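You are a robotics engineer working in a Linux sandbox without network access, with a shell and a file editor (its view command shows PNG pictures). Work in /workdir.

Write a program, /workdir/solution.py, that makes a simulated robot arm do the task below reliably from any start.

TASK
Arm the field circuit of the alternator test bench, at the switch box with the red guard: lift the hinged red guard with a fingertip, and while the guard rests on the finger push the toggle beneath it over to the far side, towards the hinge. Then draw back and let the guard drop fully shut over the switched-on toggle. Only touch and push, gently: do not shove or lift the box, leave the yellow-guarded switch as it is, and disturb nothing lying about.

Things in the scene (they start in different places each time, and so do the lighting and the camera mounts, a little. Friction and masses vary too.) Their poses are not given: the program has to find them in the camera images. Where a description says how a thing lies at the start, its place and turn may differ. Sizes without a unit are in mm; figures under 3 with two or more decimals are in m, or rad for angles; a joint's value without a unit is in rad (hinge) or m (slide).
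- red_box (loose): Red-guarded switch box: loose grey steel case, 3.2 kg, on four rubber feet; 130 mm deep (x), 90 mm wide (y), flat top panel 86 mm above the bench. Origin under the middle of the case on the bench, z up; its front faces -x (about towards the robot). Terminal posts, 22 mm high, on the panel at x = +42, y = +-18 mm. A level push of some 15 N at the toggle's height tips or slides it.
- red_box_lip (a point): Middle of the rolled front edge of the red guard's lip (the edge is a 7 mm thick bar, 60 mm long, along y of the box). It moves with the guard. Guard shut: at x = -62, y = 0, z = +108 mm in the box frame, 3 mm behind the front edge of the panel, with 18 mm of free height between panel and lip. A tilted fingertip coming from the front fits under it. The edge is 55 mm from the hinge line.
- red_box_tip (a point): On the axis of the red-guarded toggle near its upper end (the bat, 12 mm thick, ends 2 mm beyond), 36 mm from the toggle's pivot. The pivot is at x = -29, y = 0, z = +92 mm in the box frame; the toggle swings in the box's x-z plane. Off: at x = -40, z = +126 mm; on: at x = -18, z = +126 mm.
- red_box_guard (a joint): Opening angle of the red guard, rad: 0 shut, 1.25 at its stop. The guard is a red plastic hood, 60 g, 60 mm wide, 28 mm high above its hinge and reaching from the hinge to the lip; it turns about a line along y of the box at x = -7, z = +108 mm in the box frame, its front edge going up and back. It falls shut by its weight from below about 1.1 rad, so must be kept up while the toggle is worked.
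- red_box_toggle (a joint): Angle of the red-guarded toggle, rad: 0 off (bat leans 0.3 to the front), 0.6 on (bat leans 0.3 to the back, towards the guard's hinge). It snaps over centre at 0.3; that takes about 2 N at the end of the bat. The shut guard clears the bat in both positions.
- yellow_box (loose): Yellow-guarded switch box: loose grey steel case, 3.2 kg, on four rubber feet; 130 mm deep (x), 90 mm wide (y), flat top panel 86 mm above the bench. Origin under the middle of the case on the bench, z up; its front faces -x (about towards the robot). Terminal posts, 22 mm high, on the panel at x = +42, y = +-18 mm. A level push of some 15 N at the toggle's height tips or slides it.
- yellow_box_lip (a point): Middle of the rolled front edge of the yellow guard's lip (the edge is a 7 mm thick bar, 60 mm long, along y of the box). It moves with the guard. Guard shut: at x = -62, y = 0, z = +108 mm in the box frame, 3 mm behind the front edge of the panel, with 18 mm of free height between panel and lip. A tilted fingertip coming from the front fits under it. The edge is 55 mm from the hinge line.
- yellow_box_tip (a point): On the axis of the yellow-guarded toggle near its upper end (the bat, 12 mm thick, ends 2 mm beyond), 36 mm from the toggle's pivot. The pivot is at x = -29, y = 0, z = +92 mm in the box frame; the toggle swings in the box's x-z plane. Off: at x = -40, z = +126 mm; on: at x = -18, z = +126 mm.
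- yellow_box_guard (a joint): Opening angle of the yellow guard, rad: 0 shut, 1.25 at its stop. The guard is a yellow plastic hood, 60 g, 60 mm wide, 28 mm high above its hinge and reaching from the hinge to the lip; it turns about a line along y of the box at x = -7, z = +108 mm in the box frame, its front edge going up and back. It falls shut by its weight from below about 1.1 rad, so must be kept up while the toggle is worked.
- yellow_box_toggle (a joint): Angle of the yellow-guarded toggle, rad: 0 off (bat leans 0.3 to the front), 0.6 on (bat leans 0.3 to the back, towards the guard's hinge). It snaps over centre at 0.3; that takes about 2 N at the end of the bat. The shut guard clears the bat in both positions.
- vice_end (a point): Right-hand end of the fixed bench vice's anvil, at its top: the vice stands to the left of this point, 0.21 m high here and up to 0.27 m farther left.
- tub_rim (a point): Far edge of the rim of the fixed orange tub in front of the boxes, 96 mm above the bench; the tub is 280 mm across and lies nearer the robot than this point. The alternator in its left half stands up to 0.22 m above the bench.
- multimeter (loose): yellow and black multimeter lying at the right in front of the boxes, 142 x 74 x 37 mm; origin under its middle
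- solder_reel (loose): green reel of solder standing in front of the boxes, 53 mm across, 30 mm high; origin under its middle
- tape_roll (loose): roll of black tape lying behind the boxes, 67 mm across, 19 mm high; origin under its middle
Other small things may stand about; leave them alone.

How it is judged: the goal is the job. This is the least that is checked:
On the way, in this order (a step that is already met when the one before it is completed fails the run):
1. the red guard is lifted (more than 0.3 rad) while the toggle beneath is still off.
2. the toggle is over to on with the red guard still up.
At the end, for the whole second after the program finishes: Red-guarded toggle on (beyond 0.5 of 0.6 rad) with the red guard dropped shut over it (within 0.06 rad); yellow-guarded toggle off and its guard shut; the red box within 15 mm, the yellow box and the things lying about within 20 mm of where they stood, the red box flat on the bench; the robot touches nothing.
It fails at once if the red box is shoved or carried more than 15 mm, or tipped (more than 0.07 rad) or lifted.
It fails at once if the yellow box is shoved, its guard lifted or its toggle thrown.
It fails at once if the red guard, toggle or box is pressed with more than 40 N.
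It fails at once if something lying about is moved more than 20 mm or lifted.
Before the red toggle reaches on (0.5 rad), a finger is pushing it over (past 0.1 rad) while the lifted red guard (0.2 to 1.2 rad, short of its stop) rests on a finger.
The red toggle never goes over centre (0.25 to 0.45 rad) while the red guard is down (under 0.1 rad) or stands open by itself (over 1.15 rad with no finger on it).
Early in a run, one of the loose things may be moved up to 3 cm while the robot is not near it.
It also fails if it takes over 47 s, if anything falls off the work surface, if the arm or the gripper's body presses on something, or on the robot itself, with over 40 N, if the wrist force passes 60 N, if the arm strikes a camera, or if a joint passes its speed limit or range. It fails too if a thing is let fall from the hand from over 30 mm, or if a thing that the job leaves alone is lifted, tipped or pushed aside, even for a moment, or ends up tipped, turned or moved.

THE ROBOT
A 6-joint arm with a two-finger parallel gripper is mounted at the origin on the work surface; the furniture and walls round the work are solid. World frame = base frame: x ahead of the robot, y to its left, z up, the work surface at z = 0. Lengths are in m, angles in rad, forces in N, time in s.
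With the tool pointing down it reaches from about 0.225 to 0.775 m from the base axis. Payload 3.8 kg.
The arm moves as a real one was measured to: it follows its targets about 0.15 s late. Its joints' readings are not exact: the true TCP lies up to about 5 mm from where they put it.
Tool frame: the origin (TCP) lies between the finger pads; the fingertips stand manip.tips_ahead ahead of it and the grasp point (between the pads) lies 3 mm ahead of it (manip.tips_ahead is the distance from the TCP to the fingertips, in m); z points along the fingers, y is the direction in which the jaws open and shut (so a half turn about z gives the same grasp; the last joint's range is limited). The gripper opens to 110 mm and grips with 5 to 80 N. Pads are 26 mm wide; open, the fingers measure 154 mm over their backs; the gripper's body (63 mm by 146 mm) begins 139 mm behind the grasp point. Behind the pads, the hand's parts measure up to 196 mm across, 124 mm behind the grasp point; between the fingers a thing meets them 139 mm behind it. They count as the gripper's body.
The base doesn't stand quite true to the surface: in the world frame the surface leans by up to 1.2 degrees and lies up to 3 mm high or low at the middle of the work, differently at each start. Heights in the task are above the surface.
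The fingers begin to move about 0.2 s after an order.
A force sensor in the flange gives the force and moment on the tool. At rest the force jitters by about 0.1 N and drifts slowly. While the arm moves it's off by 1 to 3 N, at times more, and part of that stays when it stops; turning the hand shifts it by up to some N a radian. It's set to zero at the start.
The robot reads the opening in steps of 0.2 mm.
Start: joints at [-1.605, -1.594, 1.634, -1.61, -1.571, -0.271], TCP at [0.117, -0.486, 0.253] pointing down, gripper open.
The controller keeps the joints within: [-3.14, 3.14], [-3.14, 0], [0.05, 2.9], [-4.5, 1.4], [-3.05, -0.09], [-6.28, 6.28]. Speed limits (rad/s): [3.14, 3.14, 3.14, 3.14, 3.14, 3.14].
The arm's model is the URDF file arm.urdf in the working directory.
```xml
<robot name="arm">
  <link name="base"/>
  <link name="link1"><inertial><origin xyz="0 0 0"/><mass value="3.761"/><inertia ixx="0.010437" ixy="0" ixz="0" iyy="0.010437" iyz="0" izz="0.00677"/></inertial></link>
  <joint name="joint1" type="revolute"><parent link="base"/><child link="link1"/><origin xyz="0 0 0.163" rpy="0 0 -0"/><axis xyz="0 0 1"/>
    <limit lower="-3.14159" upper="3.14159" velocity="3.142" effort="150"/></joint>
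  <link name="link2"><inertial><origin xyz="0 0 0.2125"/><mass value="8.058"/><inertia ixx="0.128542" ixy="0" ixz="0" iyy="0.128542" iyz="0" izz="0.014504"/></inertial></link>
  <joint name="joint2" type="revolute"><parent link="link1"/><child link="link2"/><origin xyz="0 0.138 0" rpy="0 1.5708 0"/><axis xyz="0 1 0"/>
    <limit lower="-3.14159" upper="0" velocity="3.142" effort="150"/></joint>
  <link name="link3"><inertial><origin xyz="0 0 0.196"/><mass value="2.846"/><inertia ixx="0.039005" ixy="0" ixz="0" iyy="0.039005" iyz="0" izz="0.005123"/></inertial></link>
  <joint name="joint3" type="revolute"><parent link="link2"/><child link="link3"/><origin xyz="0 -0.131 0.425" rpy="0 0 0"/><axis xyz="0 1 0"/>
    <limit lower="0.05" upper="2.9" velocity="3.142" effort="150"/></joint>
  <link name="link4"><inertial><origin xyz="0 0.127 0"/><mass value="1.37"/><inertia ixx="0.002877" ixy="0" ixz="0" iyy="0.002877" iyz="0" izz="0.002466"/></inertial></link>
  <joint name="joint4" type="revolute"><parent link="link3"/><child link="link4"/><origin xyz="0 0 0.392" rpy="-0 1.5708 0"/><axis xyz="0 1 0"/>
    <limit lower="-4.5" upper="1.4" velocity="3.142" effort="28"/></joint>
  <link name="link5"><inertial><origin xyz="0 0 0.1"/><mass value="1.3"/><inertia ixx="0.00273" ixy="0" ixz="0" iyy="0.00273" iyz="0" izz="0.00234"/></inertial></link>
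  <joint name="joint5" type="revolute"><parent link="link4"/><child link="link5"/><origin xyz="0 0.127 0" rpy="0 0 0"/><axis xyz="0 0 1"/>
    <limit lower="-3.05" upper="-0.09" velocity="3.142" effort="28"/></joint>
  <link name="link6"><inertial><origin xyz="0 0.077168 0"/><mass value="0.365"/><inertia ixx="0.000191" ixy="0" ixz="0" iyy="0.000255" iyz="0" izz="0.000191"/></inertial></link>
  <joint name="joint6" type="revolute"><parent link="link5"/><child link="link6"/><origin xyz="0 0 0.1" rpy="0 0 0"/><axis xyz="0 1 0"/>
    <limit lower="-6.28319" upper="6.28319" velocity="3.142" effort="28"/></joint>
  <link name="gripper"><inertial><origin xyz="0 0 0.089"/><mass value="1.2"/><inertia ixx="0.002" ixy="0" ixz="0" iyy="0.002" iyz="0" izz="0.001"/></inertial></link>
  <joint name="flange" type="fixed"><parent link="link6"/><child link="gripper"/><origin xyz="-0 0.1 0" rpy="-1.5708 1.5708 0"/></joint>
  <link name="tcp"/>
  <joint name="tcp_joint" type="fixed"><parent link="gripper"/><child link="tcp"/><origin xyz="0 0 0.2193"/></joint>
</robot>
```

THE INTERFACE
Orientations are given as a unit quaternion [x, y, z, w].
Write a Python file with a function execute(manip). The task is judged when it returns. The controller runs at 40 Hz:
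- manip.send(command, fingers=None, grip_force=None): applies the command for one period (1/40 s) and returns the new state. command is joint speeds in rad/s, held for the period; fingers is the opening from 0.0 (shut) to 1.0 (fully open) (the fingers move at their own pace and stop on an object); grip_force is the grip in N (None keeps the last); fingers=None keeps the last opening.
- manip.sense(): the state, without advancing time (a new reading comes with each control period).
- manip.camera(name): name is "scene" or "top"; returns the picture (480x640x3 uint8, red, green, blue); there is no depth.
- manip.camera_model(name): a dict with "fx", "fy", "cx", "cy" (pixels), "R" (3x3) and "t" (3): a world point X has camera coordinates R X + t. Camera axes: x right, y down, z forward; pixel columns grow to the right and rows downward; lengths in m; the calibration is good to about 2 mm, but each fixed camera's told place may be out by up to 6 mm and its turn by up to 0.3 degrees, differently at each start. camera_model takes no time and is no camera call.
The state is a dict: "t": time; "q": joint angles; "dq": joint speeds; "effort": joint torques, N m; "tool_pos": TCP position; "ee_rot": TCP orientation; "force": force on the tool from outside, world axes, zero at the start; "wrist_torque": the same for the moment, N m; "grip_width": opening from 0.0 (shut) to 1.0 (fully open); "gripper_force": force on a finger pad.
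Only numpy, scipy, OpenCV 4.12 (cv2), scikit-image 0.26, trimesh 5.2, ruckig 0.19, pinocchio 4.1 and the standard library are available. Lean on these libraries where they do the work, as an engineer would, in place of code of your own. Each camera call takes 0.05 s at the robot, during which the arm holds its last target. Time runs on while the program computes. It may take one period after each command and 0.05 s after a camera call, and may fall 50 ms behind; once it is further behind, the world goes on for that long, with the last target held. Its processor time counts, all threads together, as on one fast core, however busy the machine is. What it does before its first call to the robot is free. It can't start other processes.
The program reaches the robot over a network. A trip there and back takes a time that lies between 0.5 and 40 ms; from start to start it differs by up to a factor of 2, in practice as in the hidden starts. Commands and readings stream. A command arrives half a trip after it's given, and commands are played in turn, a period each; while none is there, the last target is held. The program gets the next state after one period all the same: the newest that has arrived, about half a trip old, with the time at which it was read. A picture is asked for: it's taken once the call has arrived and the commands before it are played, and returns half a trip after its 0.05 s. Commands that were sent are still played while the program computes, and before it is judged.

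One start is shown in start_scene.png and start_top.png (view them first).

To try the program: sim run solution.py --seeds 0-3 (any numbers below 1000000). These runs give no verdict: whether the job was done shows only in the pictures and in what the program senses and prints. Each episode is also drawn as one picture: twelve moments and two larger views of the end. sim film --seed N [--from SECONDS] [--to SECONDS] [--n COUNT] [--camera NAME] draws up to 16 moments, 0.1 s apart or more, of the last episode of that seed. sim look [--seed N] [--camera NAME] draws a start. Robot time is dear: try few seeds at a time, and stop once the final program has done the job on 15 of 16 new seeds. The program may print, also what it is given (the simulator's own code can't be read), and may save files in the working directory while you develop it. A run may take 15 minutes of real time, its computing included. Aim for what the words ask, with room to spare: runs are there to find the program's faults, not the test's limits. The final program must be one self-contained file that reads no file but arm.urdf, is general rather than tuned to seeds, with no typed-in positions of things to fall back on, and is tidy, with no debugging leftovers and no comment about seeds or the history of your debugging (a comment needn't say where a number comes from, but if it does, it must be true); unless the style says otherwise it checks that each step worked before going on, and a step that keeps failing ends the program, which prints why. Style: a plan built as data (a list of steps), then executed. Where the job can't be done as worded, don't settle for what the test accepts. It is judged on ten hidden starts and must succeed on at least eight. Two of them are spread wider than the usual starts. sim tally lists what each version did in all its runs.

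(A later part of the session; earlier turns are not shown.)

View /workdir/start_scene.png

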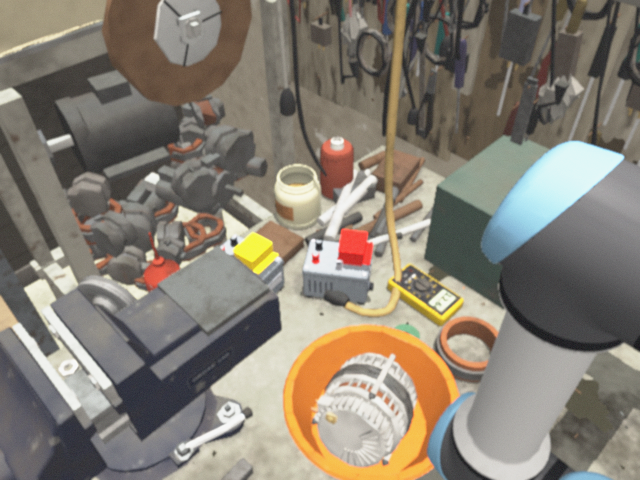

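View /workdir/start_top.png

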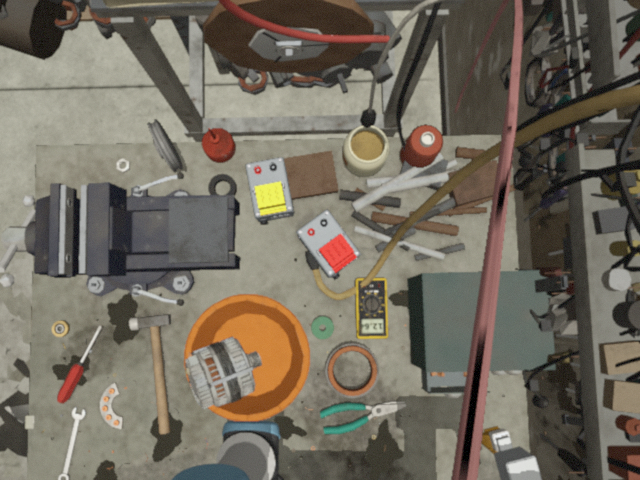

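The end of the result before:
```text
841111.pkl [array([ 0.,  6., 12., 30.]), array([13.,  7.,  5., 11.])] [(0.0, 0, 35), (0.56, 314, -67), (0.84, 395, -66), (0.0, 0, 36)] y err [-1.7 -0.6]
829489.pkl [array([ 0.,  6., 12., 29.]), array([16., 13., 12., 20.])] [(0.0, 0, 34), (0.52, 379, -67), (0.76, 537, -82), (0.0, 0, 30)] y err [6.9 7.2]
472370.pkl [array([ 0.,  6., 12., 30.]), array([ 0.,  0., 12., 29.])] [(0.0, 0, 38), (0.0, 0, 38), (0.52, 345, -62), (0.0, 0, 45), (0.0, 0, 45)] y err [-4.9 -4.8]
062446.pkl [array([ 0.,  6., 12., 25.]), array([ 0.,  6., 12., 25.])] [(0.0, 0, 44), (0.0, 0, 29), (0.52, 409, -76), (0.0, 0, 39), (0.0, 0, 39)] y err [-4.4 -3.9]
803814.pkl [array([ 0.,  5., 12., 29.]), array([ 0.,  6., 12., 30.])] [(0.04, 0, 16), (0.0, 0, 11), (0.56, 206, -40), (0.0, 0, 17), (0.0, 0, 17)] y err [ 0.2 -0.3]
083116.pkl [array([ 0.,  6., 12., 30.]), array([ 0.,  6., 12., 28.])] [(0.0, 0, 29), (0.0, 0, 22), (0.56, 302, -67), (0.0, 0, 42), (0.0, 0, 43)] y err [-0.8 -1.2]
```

```bash
cd /workdir; sed -n 1,260p solution.py; awk 'length>120' solution.py; sim run solution.py --seeds 100,106,117,118,124,126,135,120
```

```text
"""Arm the red-guarded switch: lift its guard on a fingertip, push the toggle over, let the guard shut.

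The gripper stays open and is held nose down with one finger above the other. The lower finger is
the tool: its tip slides under the lip, its flat pad carries the guard and its tip pushes the toggle.
The cameras find the box to within about a centimetre; two light touches, on the top and on the
front of the shut guard, then fix the box's height and distance in the arm's own coordinates.
"""
import itertools
from dataclasses import dataclass
from typing import Callable

import cv2
import numpy as np
import pinocchio as pin
import ruckig
from scipy.optimize import least_squares

MM = 1e-3
DT = 1 / 40
CAMERAS = ("top", "scene")


def mm(*values):
    return np.array(values, float) * MM


def cuboid(xs, ys, zs):
    """Corners of a cuboid given by its bounds in mm."""
    return np.array(list(itertools.product(xs, ys, zs)), float) * MM


def rot(axis, angle):
    return pin.utils.rotate(axis, float(angle))


# The switch box, in its own frame.
HINGE = mm(-7, 0, 108)
GUARD_MIDDLE = mm(-33, 0, 125)
GUARD_TOP_Z = 136 * MM
GUARD_FRONT_X = -52 * MM
GUARD_PARTS = (cuboid((-52, -3), (-29.5, 29.5), (100, 136.5)), cuboid((-65.5, -52), (-29.5, 29.5), (106, 110)))
RED_POST = np.array([mm(42 + 7.4 * np.cos(a), 18 + 7.4 * np.sin(a), z)
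                     for a in np.arange(8) * np.pi / 4 for z in (86, 96)])

# The hand, in the tool frame. The working finger is the one on the +y side.
TILT = 0.9  # of the fingers below the level
HALF_OPENING = 55 * MM
HAND_PARTS = (
    *(np.vstack([cuboid((-16, 16), (s * 52, s * 60), (25,)), cuboid((-16, 16), (s * 52, s * 92), (-45, -100))])
      for s in (-1, 1)),
    *(cuboid((-22, 22), (s * 50, s * 101), (-92, -140)) for s in (-1, 1)),
    cuboid((-36, 36), (-78, 78), (-132, -220)),
    cuboid((-48, 48), (-48, 48), (-220, -390)),
)
# The wrist housings, in the frames of their joints.
WRIST_PARTS = {"joint4": cuboid((-48, 48), (-60, 127), (-48, 48)), "joint5": cuboid((-48, 48), (-48, 48), (-70, 100))}

# Fingertip stations, in the box frame.
OVER_GUARD = mm(-28, 0, 185)
ABOVE_GUARD = mm(-28, 0, 156)
OFF_GUARD = mm(-71, 0, 145)
BEFORE_GUARD = mm(-69, 0, 122)
BEFORE_LIP = mm(-75, 0, 118)
BEFORE_GAP = mm(-75, 0, 93)
UNDER_LIP = mm(-58.5, 0, 93)
# The pad grips well and would jam if it slid under a low guard, so the lift follows the lip's arc.
LIFT_ARC = (mm(-58.5, 0, 105), mm(-57, 0, 114), mm(-54.5, 0, 121), mm(-51.5, 0, 127))
BEFORE_TOGGLE = mm(-48, 0, 119)
THROWN = mm(-29, 0, 119)
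LOWER_ARC = (mm(-53, 0, 119), mm(-58.5, 0, 105), mm(-60, 0, 93))
AWAY = mm(-115, 0, 180)

# The fingertip's way from the start to the work, in the world frame.
TRANSIT_HEIGHT = 0.36
READY = np.array([0.42, -0.27, 0.33])

FAST, BRISK, SLOW, PUSH, CREEP = 0.25, 0.08, 0.025, 0.012, 0.007  # m/s
TOUCH_FORCE = 1.5
TOGGLE_FORCE = 1.3  # the least rise and fall of force that counts as the toggle
WORK_FORCE_LIMIT = 9.0
FREE_FORCE_LIMIT = 12.0
SWING_FORCE_LIMIT = 30.0  # turning the hand shifts the reading by several N a radian
PROBE_REACH = 36 * MM


class StepFailed(Exception):
    """A step did not do what it should."""


# ---------------------------------------------------------------------------------------- vision

def project(cam, points):
    v = points @ cam["R"].T + cam["t"]
    return v[..., :2] / v[..., 2:] * [cam["fx"], cam["fy"]] + [cam["cx"], cam["cy"]]


def eye(cam):
    return -cam["R"].T @ cam["t"]


def unproject(cam, pixel, height):
    ray = cam["R"].T @ [(pixel[0] - cam["cx"]) / cam["fx"], (pixel[1] - cam["cy"]) / cam["fy"], 1]
    return eye(cam) + ray * (height - eye(cam)[2]) / ray[2]


def box_pose(middle, yaw):
    """Pose of an upright box from the middle of its guard and its turn."""
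    turn = rot("z", yaw)
    return pin.SE3(turn, middle - turn @ GUARD_MIDDLE)


def placed(pose, points):
    return points @ pose.rotation.T + pose.translation


def silhouette(cam, parts, pixels):
    """How much of each pixel (0..1) the convex parts cover."""
    distance = np.full(len(pixels), np.inf)
    for part in parts:
        uv = project(cam, part)
        hull = uv[cv2.convexHull(uv.astype(np.float32), returnPoints=False)[:, 0]]
        edges = np.roll(hull, -1, 0) - hull
        normals = edges[:, ::-1] * [1, -1] / np.linalg.norm(edges, axis=1)[:, None]
        distance = np.minimum(distance, (normals @ pixels.T - (normals * hull).sum(1)[:, None]).max(0))
    return 0.5 - 0.5 * np.tanh(distance)


class View:
    """One picture, reduced to how red each pixel is and whether something may hide the guard there."""

    def __init__(self, cam, image, robot_parts):
        self.cam = cam
        r, g, b = np.moveaxis(image.astype(np.float32), 2, 0)
        self.red = np.clip(((r - g - np.abs(g - b)) / (r + 40) - 0.15) / 0.25, 0, 1)
        hidden = ((g - b) / (r + 40) > 0.17).astype(np.uint8)  # the hose, the fingers, the yellow guard
        hidden = cv2.dilate(cv2.medianBlur(hidden, 3), np.ones((3, 3), np.uint8))
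        for part in robot_parts:
            outline = cv2.convexHull(np.round(project(cam, part)).astype(np.int32))
            cv2.fillConvexPoly(hidden, outline, 1)
        self.clear = (hidden == 0) | (self.red > 0.9)

    def red_spots(self):
        """Where the middle of the guard would be if it were each of the sizeable red patches."""
        _, _, stats, centres = cv2.connectedComponentsWithStats((self.red > 0.7).astype(np.uint8))
        return [unproject(self.cam, centre, GUARD_MIDDLE[2])
                for centre, area in zip(centres[1:], stats[1:, cv2.CC_STAT_AREA]) if 150 < area < 3000]

    def patch(self, point, stride=1, radius=40):
        """The unhidden pixels round a world point, and their redness."""
        u, v = np.round(project(self.cam, point)).astype(int)
        rows, cols = np.mgrid[v - radius:v + radius:stride, u - radius:u + radius:stride].reshape(2, -1)
        inside = (rows >= 0) & (rows < self.red.shape[0]) & (cols >= 0) & (cols < self.red.shape[1])
        rows, cols = rows[inside], cols[inside]
        clear = self.clear[rows, cols]
        return np.c_[cols, rows][clear].astype(float), self.red[rows, cols][clear]

    def misfit(self, params, pixels, red, opening=0.0):
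        """Drawn less seen redness, for the guard's middle at (x, y) and the box at a yaw."""
        x, y, yaw = params
        pose = box_pose(np.array([x, y, GUARD_MIDDLE[2]]), yaw)
        guard = [(part - HINGE) @ rot("y", opening).T + HINGE for part in GUARD_PARTS]
        return silhouette(self.cam, [placed(pose, part) for part in (*guard, RED_POST)], pixels) - red

    def refine(self, params, patch):
        return least_squares(self.misfit, params, args=patch, x_scale=[2 * MM, 2 * MM, 0.05],
                             max_nfev=12, ftol=1e-3)

    def fit(self, spot):
        """Fit the shut guard and the red post to the red near a spot; None if they are not there."""
        coarse, fine = self.patch(spot, 2), self.patch(spot)
        if coarse[1].sum() < 40:
            return None
        rough = min((self.refine([*spot[:2], yaw], coarse) for yaw in (-0.5, 0, 0.5)), key=lambda r: r.cost)
        best = self.refine(rough.x, fine)
        middle, yaw = np.r_[best.x[:2], GUARD_MIDDLE[2]], best.x[2]
        pose, drawn, red = box_pose(middle, yaw), best.fun + fine[1], fine[1] * (fine[1] > 0.4)
        match = np.minimum(drawn, red).sum() / max(np.maximum(drawn, red).sum(), 1)
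        outline = project(self.cam, placed(pose, np.vstack(GUARD_PARTS))).astype(np.float32)
        seen = min(drawn.sum() / cv2.contourArea(cv2.convexHull(outline)), 1)
        post = self.patch(pose.act(RED_POST.mean(0)), radius=3)[1]
        if match < 0.65 or seen < 0.35:
            return None
        return Sighting(self, middle, yaw, match * seen ** 3, post.sum() > 6)


@dataclass
class Sighting:
    """The box as one camera sees it, taking the bench to be at z = 0."""
    view: View
    middle: np.ndarray
    yaw: float
    quality: float
    has_post: bool

    @property
    def params(self):
        return np.r_[self.middle[:2], self.yaw]


def find_guard(views):
    """Sightings, by camera, of the red patch that is most like the guard with its post beside it."""
    spots = []
    for spot in (spot for view in views.values() for spot in view.red_spots()):
        within_reach = spot[0] > 0.3 and np.hypot(*spot[:2]) < 0.9
        if within_reach and all(np.linalg.norm(spot - other) > 25 * MM for other in spots):
            spots.append(spot)
    candidates = []
    for spot in spots:
        sightings = {name: sighting for name, view in views.items() if (sighting := view.fit(spot))}
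        if any(sighting.has_post for sighting in sightings.values()):
            candidates.append(sightings)
    if not candidates:
        raise StepFailed("no red guard in the pictures")
    return max(candidates, key=lambda sightings: sum(s.quality for s in sightings.values()))


def fuse(sightings, ray_error=4 * MM, bench_error=2.5 * MM):
    """The box pose that best agrees with the cameras' lines of sight and with the bench's height."""
    rows, values = [np.array([[0, 0, 1 / bench_error]])], [[GUARD_MIDDLE[2] / bench_error]]
    for s in sightings:
        ray = s.middle - eye(s.view.cam)
        across = (np.eye(3) - np.outer(ray, ray) / (ray @ ray)) * np.sqrt(s.quality) / ray_error
        rows.append(across)
        values.append(across @ s.middle)
    middle = np.linalg.lstsq(np.vstack(rows), np.concatenate(values), rcond=None)[0]
    return box_pose(middle, np.average([s.yaw for s in sightings], weights=[s.quality for s in sightings]))


def guard_misfits(views, sightings, angles):
    """How badly each guard angle explains the pictures, each camera keeping its own idea of the box."""
    total = np.zeros(len(angles))
    for name, s in sightings.items():
        patch = views[name].patch(s.middle)
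        total += [np.sum(views[name].misfit(s.params, *patch, angle) ** 2) for angle in angles]
    return total


def box_shift(views, sightings, evidence=25):
    """How far the box has gone since it was sighted, by the cameras that show red where none should be."""
    def stray_red(misfit):
        return np.sum(np.minimum(misfit, 0) ** 2)

    shifts = [0.0]
    for name, s in sightings.items():
        patch = views[name].patch(s.middle)
        stray = stray_red(views[name].misfit(s.params, *patch))
        if stray > evidence:
            now = views[name].refine(s.params, patch)
            if stray - stray_red(now.fun) > evidence:
                shifts.append(np.linalg.norm(now.x[:2] - s.middle[:2]))
    return max(shifts)


# ------------------------------------------------------------------------------------------- arm

def profile(distance, speed, acceleration):
    """A jerk-limited move from rest to rest, as the share of the way done after each period."""
    wish = ruckig.InputParameter(1)
    wish.current_position, wish.target_position = [0.0], [distance]
    wish.max_velocity, wish.max_acceleration, wish.max_jerk = [speed], [acceleration], [8 * acceleration]
seed 100: ran (33.58 s, 0.13 s of it while the program computed)
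  peaks (forces smoothed over 0.04 s; joint_speed as a share of its limit): {'wrist_N': 3.95, 'joint_speed': 0.32}
  printed:
      4.4 s  locate the red box: at [ 0.573 -0.054  0.   ], turned -0.08 rad
     11.1 s  touch the guard's top: box corrected by +3.7 mm
     16.3 s  touch the guard's front: box corrected by +2.1 mm
     21.0 s  check the guard is up: guard seen at 0.52 rad
     23.7 s  check it snapped: force fell by 3.3 N
     26.7 s  check it stayed over: force fell by 0.5 N
     31.8 s  check the guard is shut: guard seen at 0.00 rad
    Done: toggle on, guard shut.
seed 106: ran (33.58 s, 0.31 s of it while the program computed)
  peaks (forces smoothed over 0.04 s; joint_speed as a share of its limit): {'wrist_N': 3.65, 'joint_speed': 0.32}
  printed:
      4.4 s  locate the red box: at [ 0.695 -0.184  0.   ], turned 0.48 rad
     11.3 s  touch the guard's top: box corrected by +3.9 mm
     16.3 s  touch the guard's front: box corrected by +0.8 mm
     21.0 s  check the guard is up: guard seen at 0.52 rad
     23.7 s  check it snapped: force fell by 3.6 N
     26.7 s  check it stayed over: force fell by 0.2 N
     31.8 s  check the guard is shut: guard seen at 0.00 rad
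    Done: toggle on, guard shut.
seed 117: ran (34.18 s, 0.2 s of it while the program computed)
  peaks (forces smoothed over 0.04 s; joint_speed as a share of its limit): {'wrist_N': 3.87, 'joint_speed': 0.37}
  printed:
      4.4 s  locate the red box: at [ 0.576 -0.169  0.   ], turned -0.42 rad
     10.7 s  touch the guard's top: box corrected by +5.1 mm
     16.9 s  touch the guard's front: box corrected by +8.9 mm
     21.6 s  check the guard is up: guard seen at 0.56 rad
     24.3 s  check it snapped: force fell by 3.6 N
     27.3 s  check it stayed over: force fell by 0.2 N
     32.3 s  check the guard is shut: guard seen at 0.00 rad
    Done: toggle on, guard shut.
seed 118: ran (34.54 s, 0.23 s of it while the program computed)
  peaks (forces smoothed over 0.04 s; joint_speed as a share of its limit): {'wrist_N': 3.86, 'joint_speed': 0.37}
  printed:
      4.4 s  locate the red box: at [ 0.624 -0.311 -0.001], turned -0.55 rad
     11.1 s  touch the guard's top: box corrected by +2.8 mm
     17.3 s  touch the guard's front: box corrected by +8.9 mm
     21.9 s  check the guard is up: guard seen at 0.60 rad
     24.7 s  check it snapped: force fell by 4.0 N
     27.7 s  check it stayed over: force fell by 0.6 N
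     32.7 s  check the guard is shut: guard seen at 0.00 rad
    Done: toggle on, guard shut.
seed 124: ran (32.75 s, 0.23 s of it while the program computed)
  peaks (forces smoothed over 0.04 s; joint_speed as a share of its limit): {'wrist_N': 19.04, 'joint_speed': 0.32}
  printed:
      4.4 s  locate the red box: at [ 0.565 -0.256 -0.001], turned 0.52 rad
     10.9 s  touch the guard's top: box corrected by +3.0 mm
     14.9 s  touch the guard's front: box corrected by -6.5 mm
     19.6 s  check the guard is up: guard seen at 0.52 rad
     22.3 s  check it snapped: force fell by 3.2 N
     25.3 s  check it stayed over: force fell by 0.5 N
     29.6 s  move away FAILED: the hand met 12 N
     31.4 s  move away FAILED: the hand met 12 N
    Giving up: could not shut the guard.
seed 126: ran (33.32 s, 0.31 s of it while the program computed)
  peaks (forces smoothed over 0.04 s; joint_speed as a share of its limit): {'wrist_N': 4.36, 'joint_speed': 0.32}
  printed:
      4.4 s  locate the red box: at [ 0.559 -0.064 -0.   ], turned 0.65 rad
     11.4 s  touch the guard's top: box corrected by +2.3 mm
     16.1 s  touch the guard's front: box corrected by -1.6 mm
     20.7 s  check the guard is up: guard seen at 0.52 rad
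     23.4 s  check it snapped: force fell by 3.6 N
     26.4 s  check it stayed over: force fell by 0.5 N
     31.5 s  check the guard is shut: guard seen at 0.00 rad
    Done: toggle on, guard shut.
seed 135: ran (33.88 s, 0.31 s of it while the program computed)
  peaks (forces smoothed over 0.04 s; joint_speed as a share of its limit): {'wrist_N': 3.85, 'joint_speed': 0.32}
  printed:
      4.4 s  locate the red box: at [ 0.709 -0.102 -0.001], turned 0.67 rad
     11.7 s  touch the guard's top: box corrected by +2.4 mm
     16.7 s  touch the guard's front: box corrected by +0.7 mm
     21.3 s  check the guard is up: guard seen at 0.52 rad
     24.0 s  check it snapped: force fell by 3.3 N
     27.0 s  check it stayed over: force fell by 0.3 N
     32.1 s  check the guard is shut: guard seen at 0.00 rad
    Done: toggle on, guard shut.
seed 120: ran (34.33 s, 0.24 s of it while the program computed)
  peaks (forces smoothed over 0.04 s; joint_speed as a share of its limit): {'wrist_N': 3.65, 'joint_speed': 0.32}
  printed:
      4.4 s  locate the red box: at [ 0.699 -0.132  0.   ], turned -0.26 rad
     11.8 s  touch the guard's top: box corrected by +0.7 mm
     17.1 s  touch the guard's front: box corrected by +2.4 mm
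     21.7 s  check the guard is up: guard seen at 0.56 rad
     24.4 s  check it snapped: force fell by 3.3 N
     27.4 s  check it stayed over: force fell by 0.4 N
     32.5 s  check the guard is shut: guard seen at 0.00 rad
    Done: toggle on, guard shut.
seed 100 drawn, picture: /workdir/pics/film_28_100.png
seed 106 drawn, picture: /workdir/pics/film_28_106.png
seed 117 drawn, picture: /workdir/pics/film_28_117.png
seed 118 drawn, picture: /workdir/pics/film_28_118.png
seed 120 drawn, picture: /workdir/pics/film_28_120.png
seed 124 drawn, picture: /workdir/pics/film_28_124.png
seed 126 drawn, picture: /workdir/pics/film_28_126.png
seed 135 drawn, picture: /workdir/pics/film_28_135.png
8 run
```

View /workdir/pics/film_28_124.png

```bash
cd /workdir; sim film --seed 124 --from 27 --to 30.5 --n 6 --camera top; sim tally; python3 -c "
import pickle,glob
from solution import *
D=[pickle.load(open(f,'rb')) for f in sorted(glob.glob('data/g*.pkl'))]
d=D[0]; im=np.hstack([d[n][0][...,::-1] for n in CAMERAS]); cv2.imwrite('pics/z.png',cv2.resize(im,None,fx=1.5,fy=1.5,interpolation=cv2.INTER_CUBIC))"
```

View /workdir/pics/z.png

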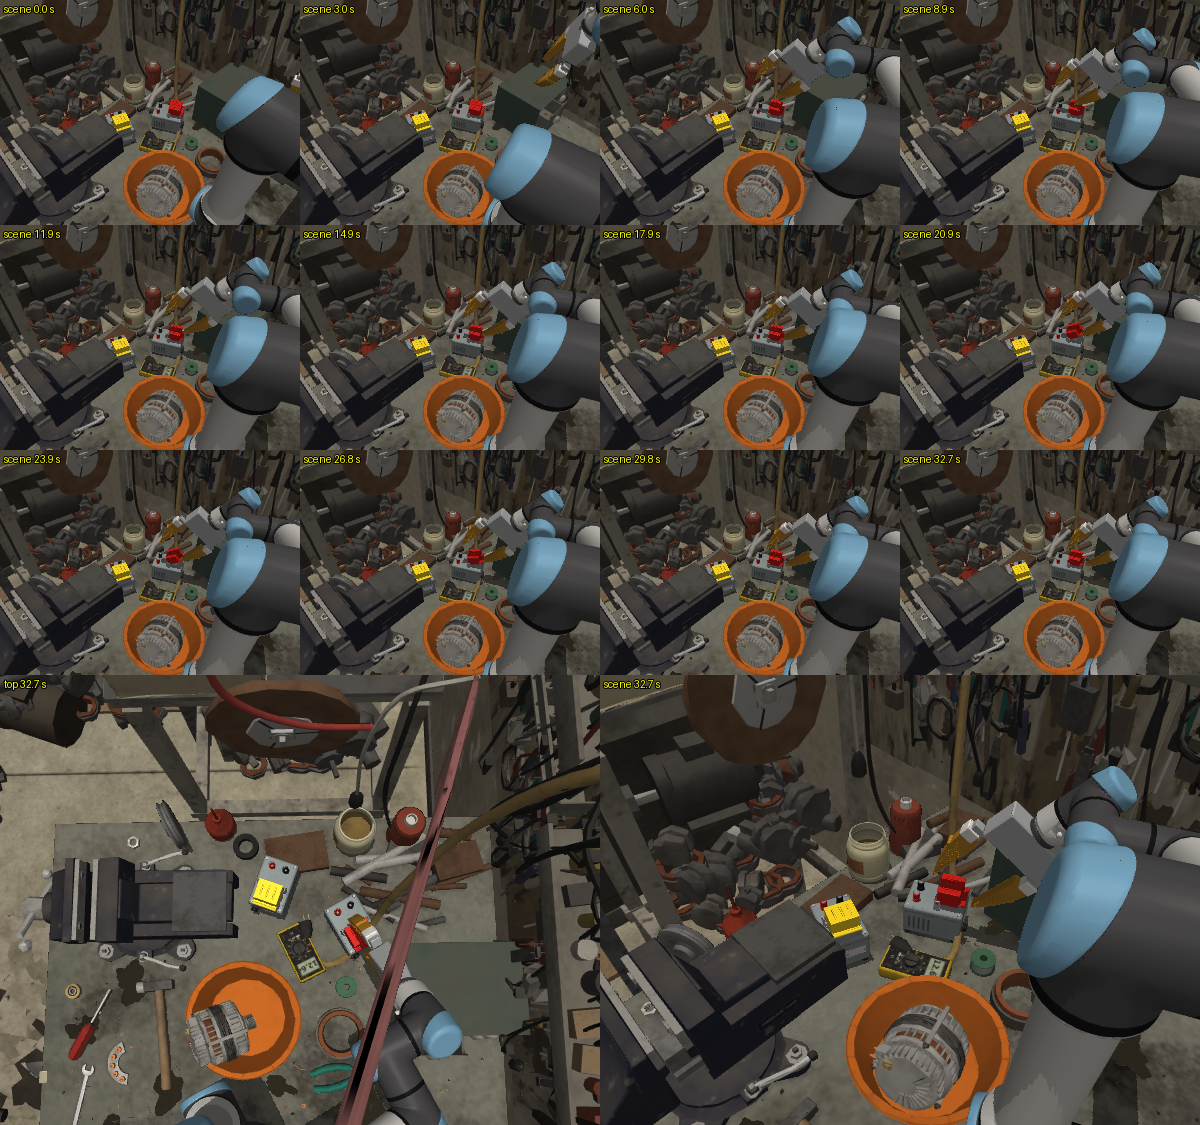

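```text
picture: /workdir/pics/part_1_124.png
version 1, grab.py: 2 runs, on seeds 0-1; peak wrist force 0 N, highest fall 0 mm, largest shift of a thing to be left alone 0 mm
version 2, grab.py: 10 runs, on seeds 2-11; peak wrist force 0 N, highest fall 0 mm, largest shift of a thing to be left alone 0 mm
version 3, e1.py: 1 runs, on seeds 2; peak wrist force 1 N, highest fall 0 mm, largest shift of a thing to be left alone 0 mm
version 4, dev.py: 1 runs, on seeds 0; peak wrist force 8 N, highest fall 0 mm, largest shift of a thing to be left alone 0 mm
version 5, dev.py: 2 runs, on seeds 0-1; peak wrist force 5 N, highest fall 0 mm, largest shift of a thing to be left alone 0 mm
version 6, dev.py: 4 runs, on seeds 0,111,129,139; peak wrist force 4 N, highest fall 0 mm, largest shift of a thing to be left alone 0 mm
version 7, solution.py as it stands: 8 runs, on seeds 100,106,117-118,120,124,126,135; peak wrist force 19 N, highest fall 0 mm, largest shift of a thing to be left alone 0 mm
```

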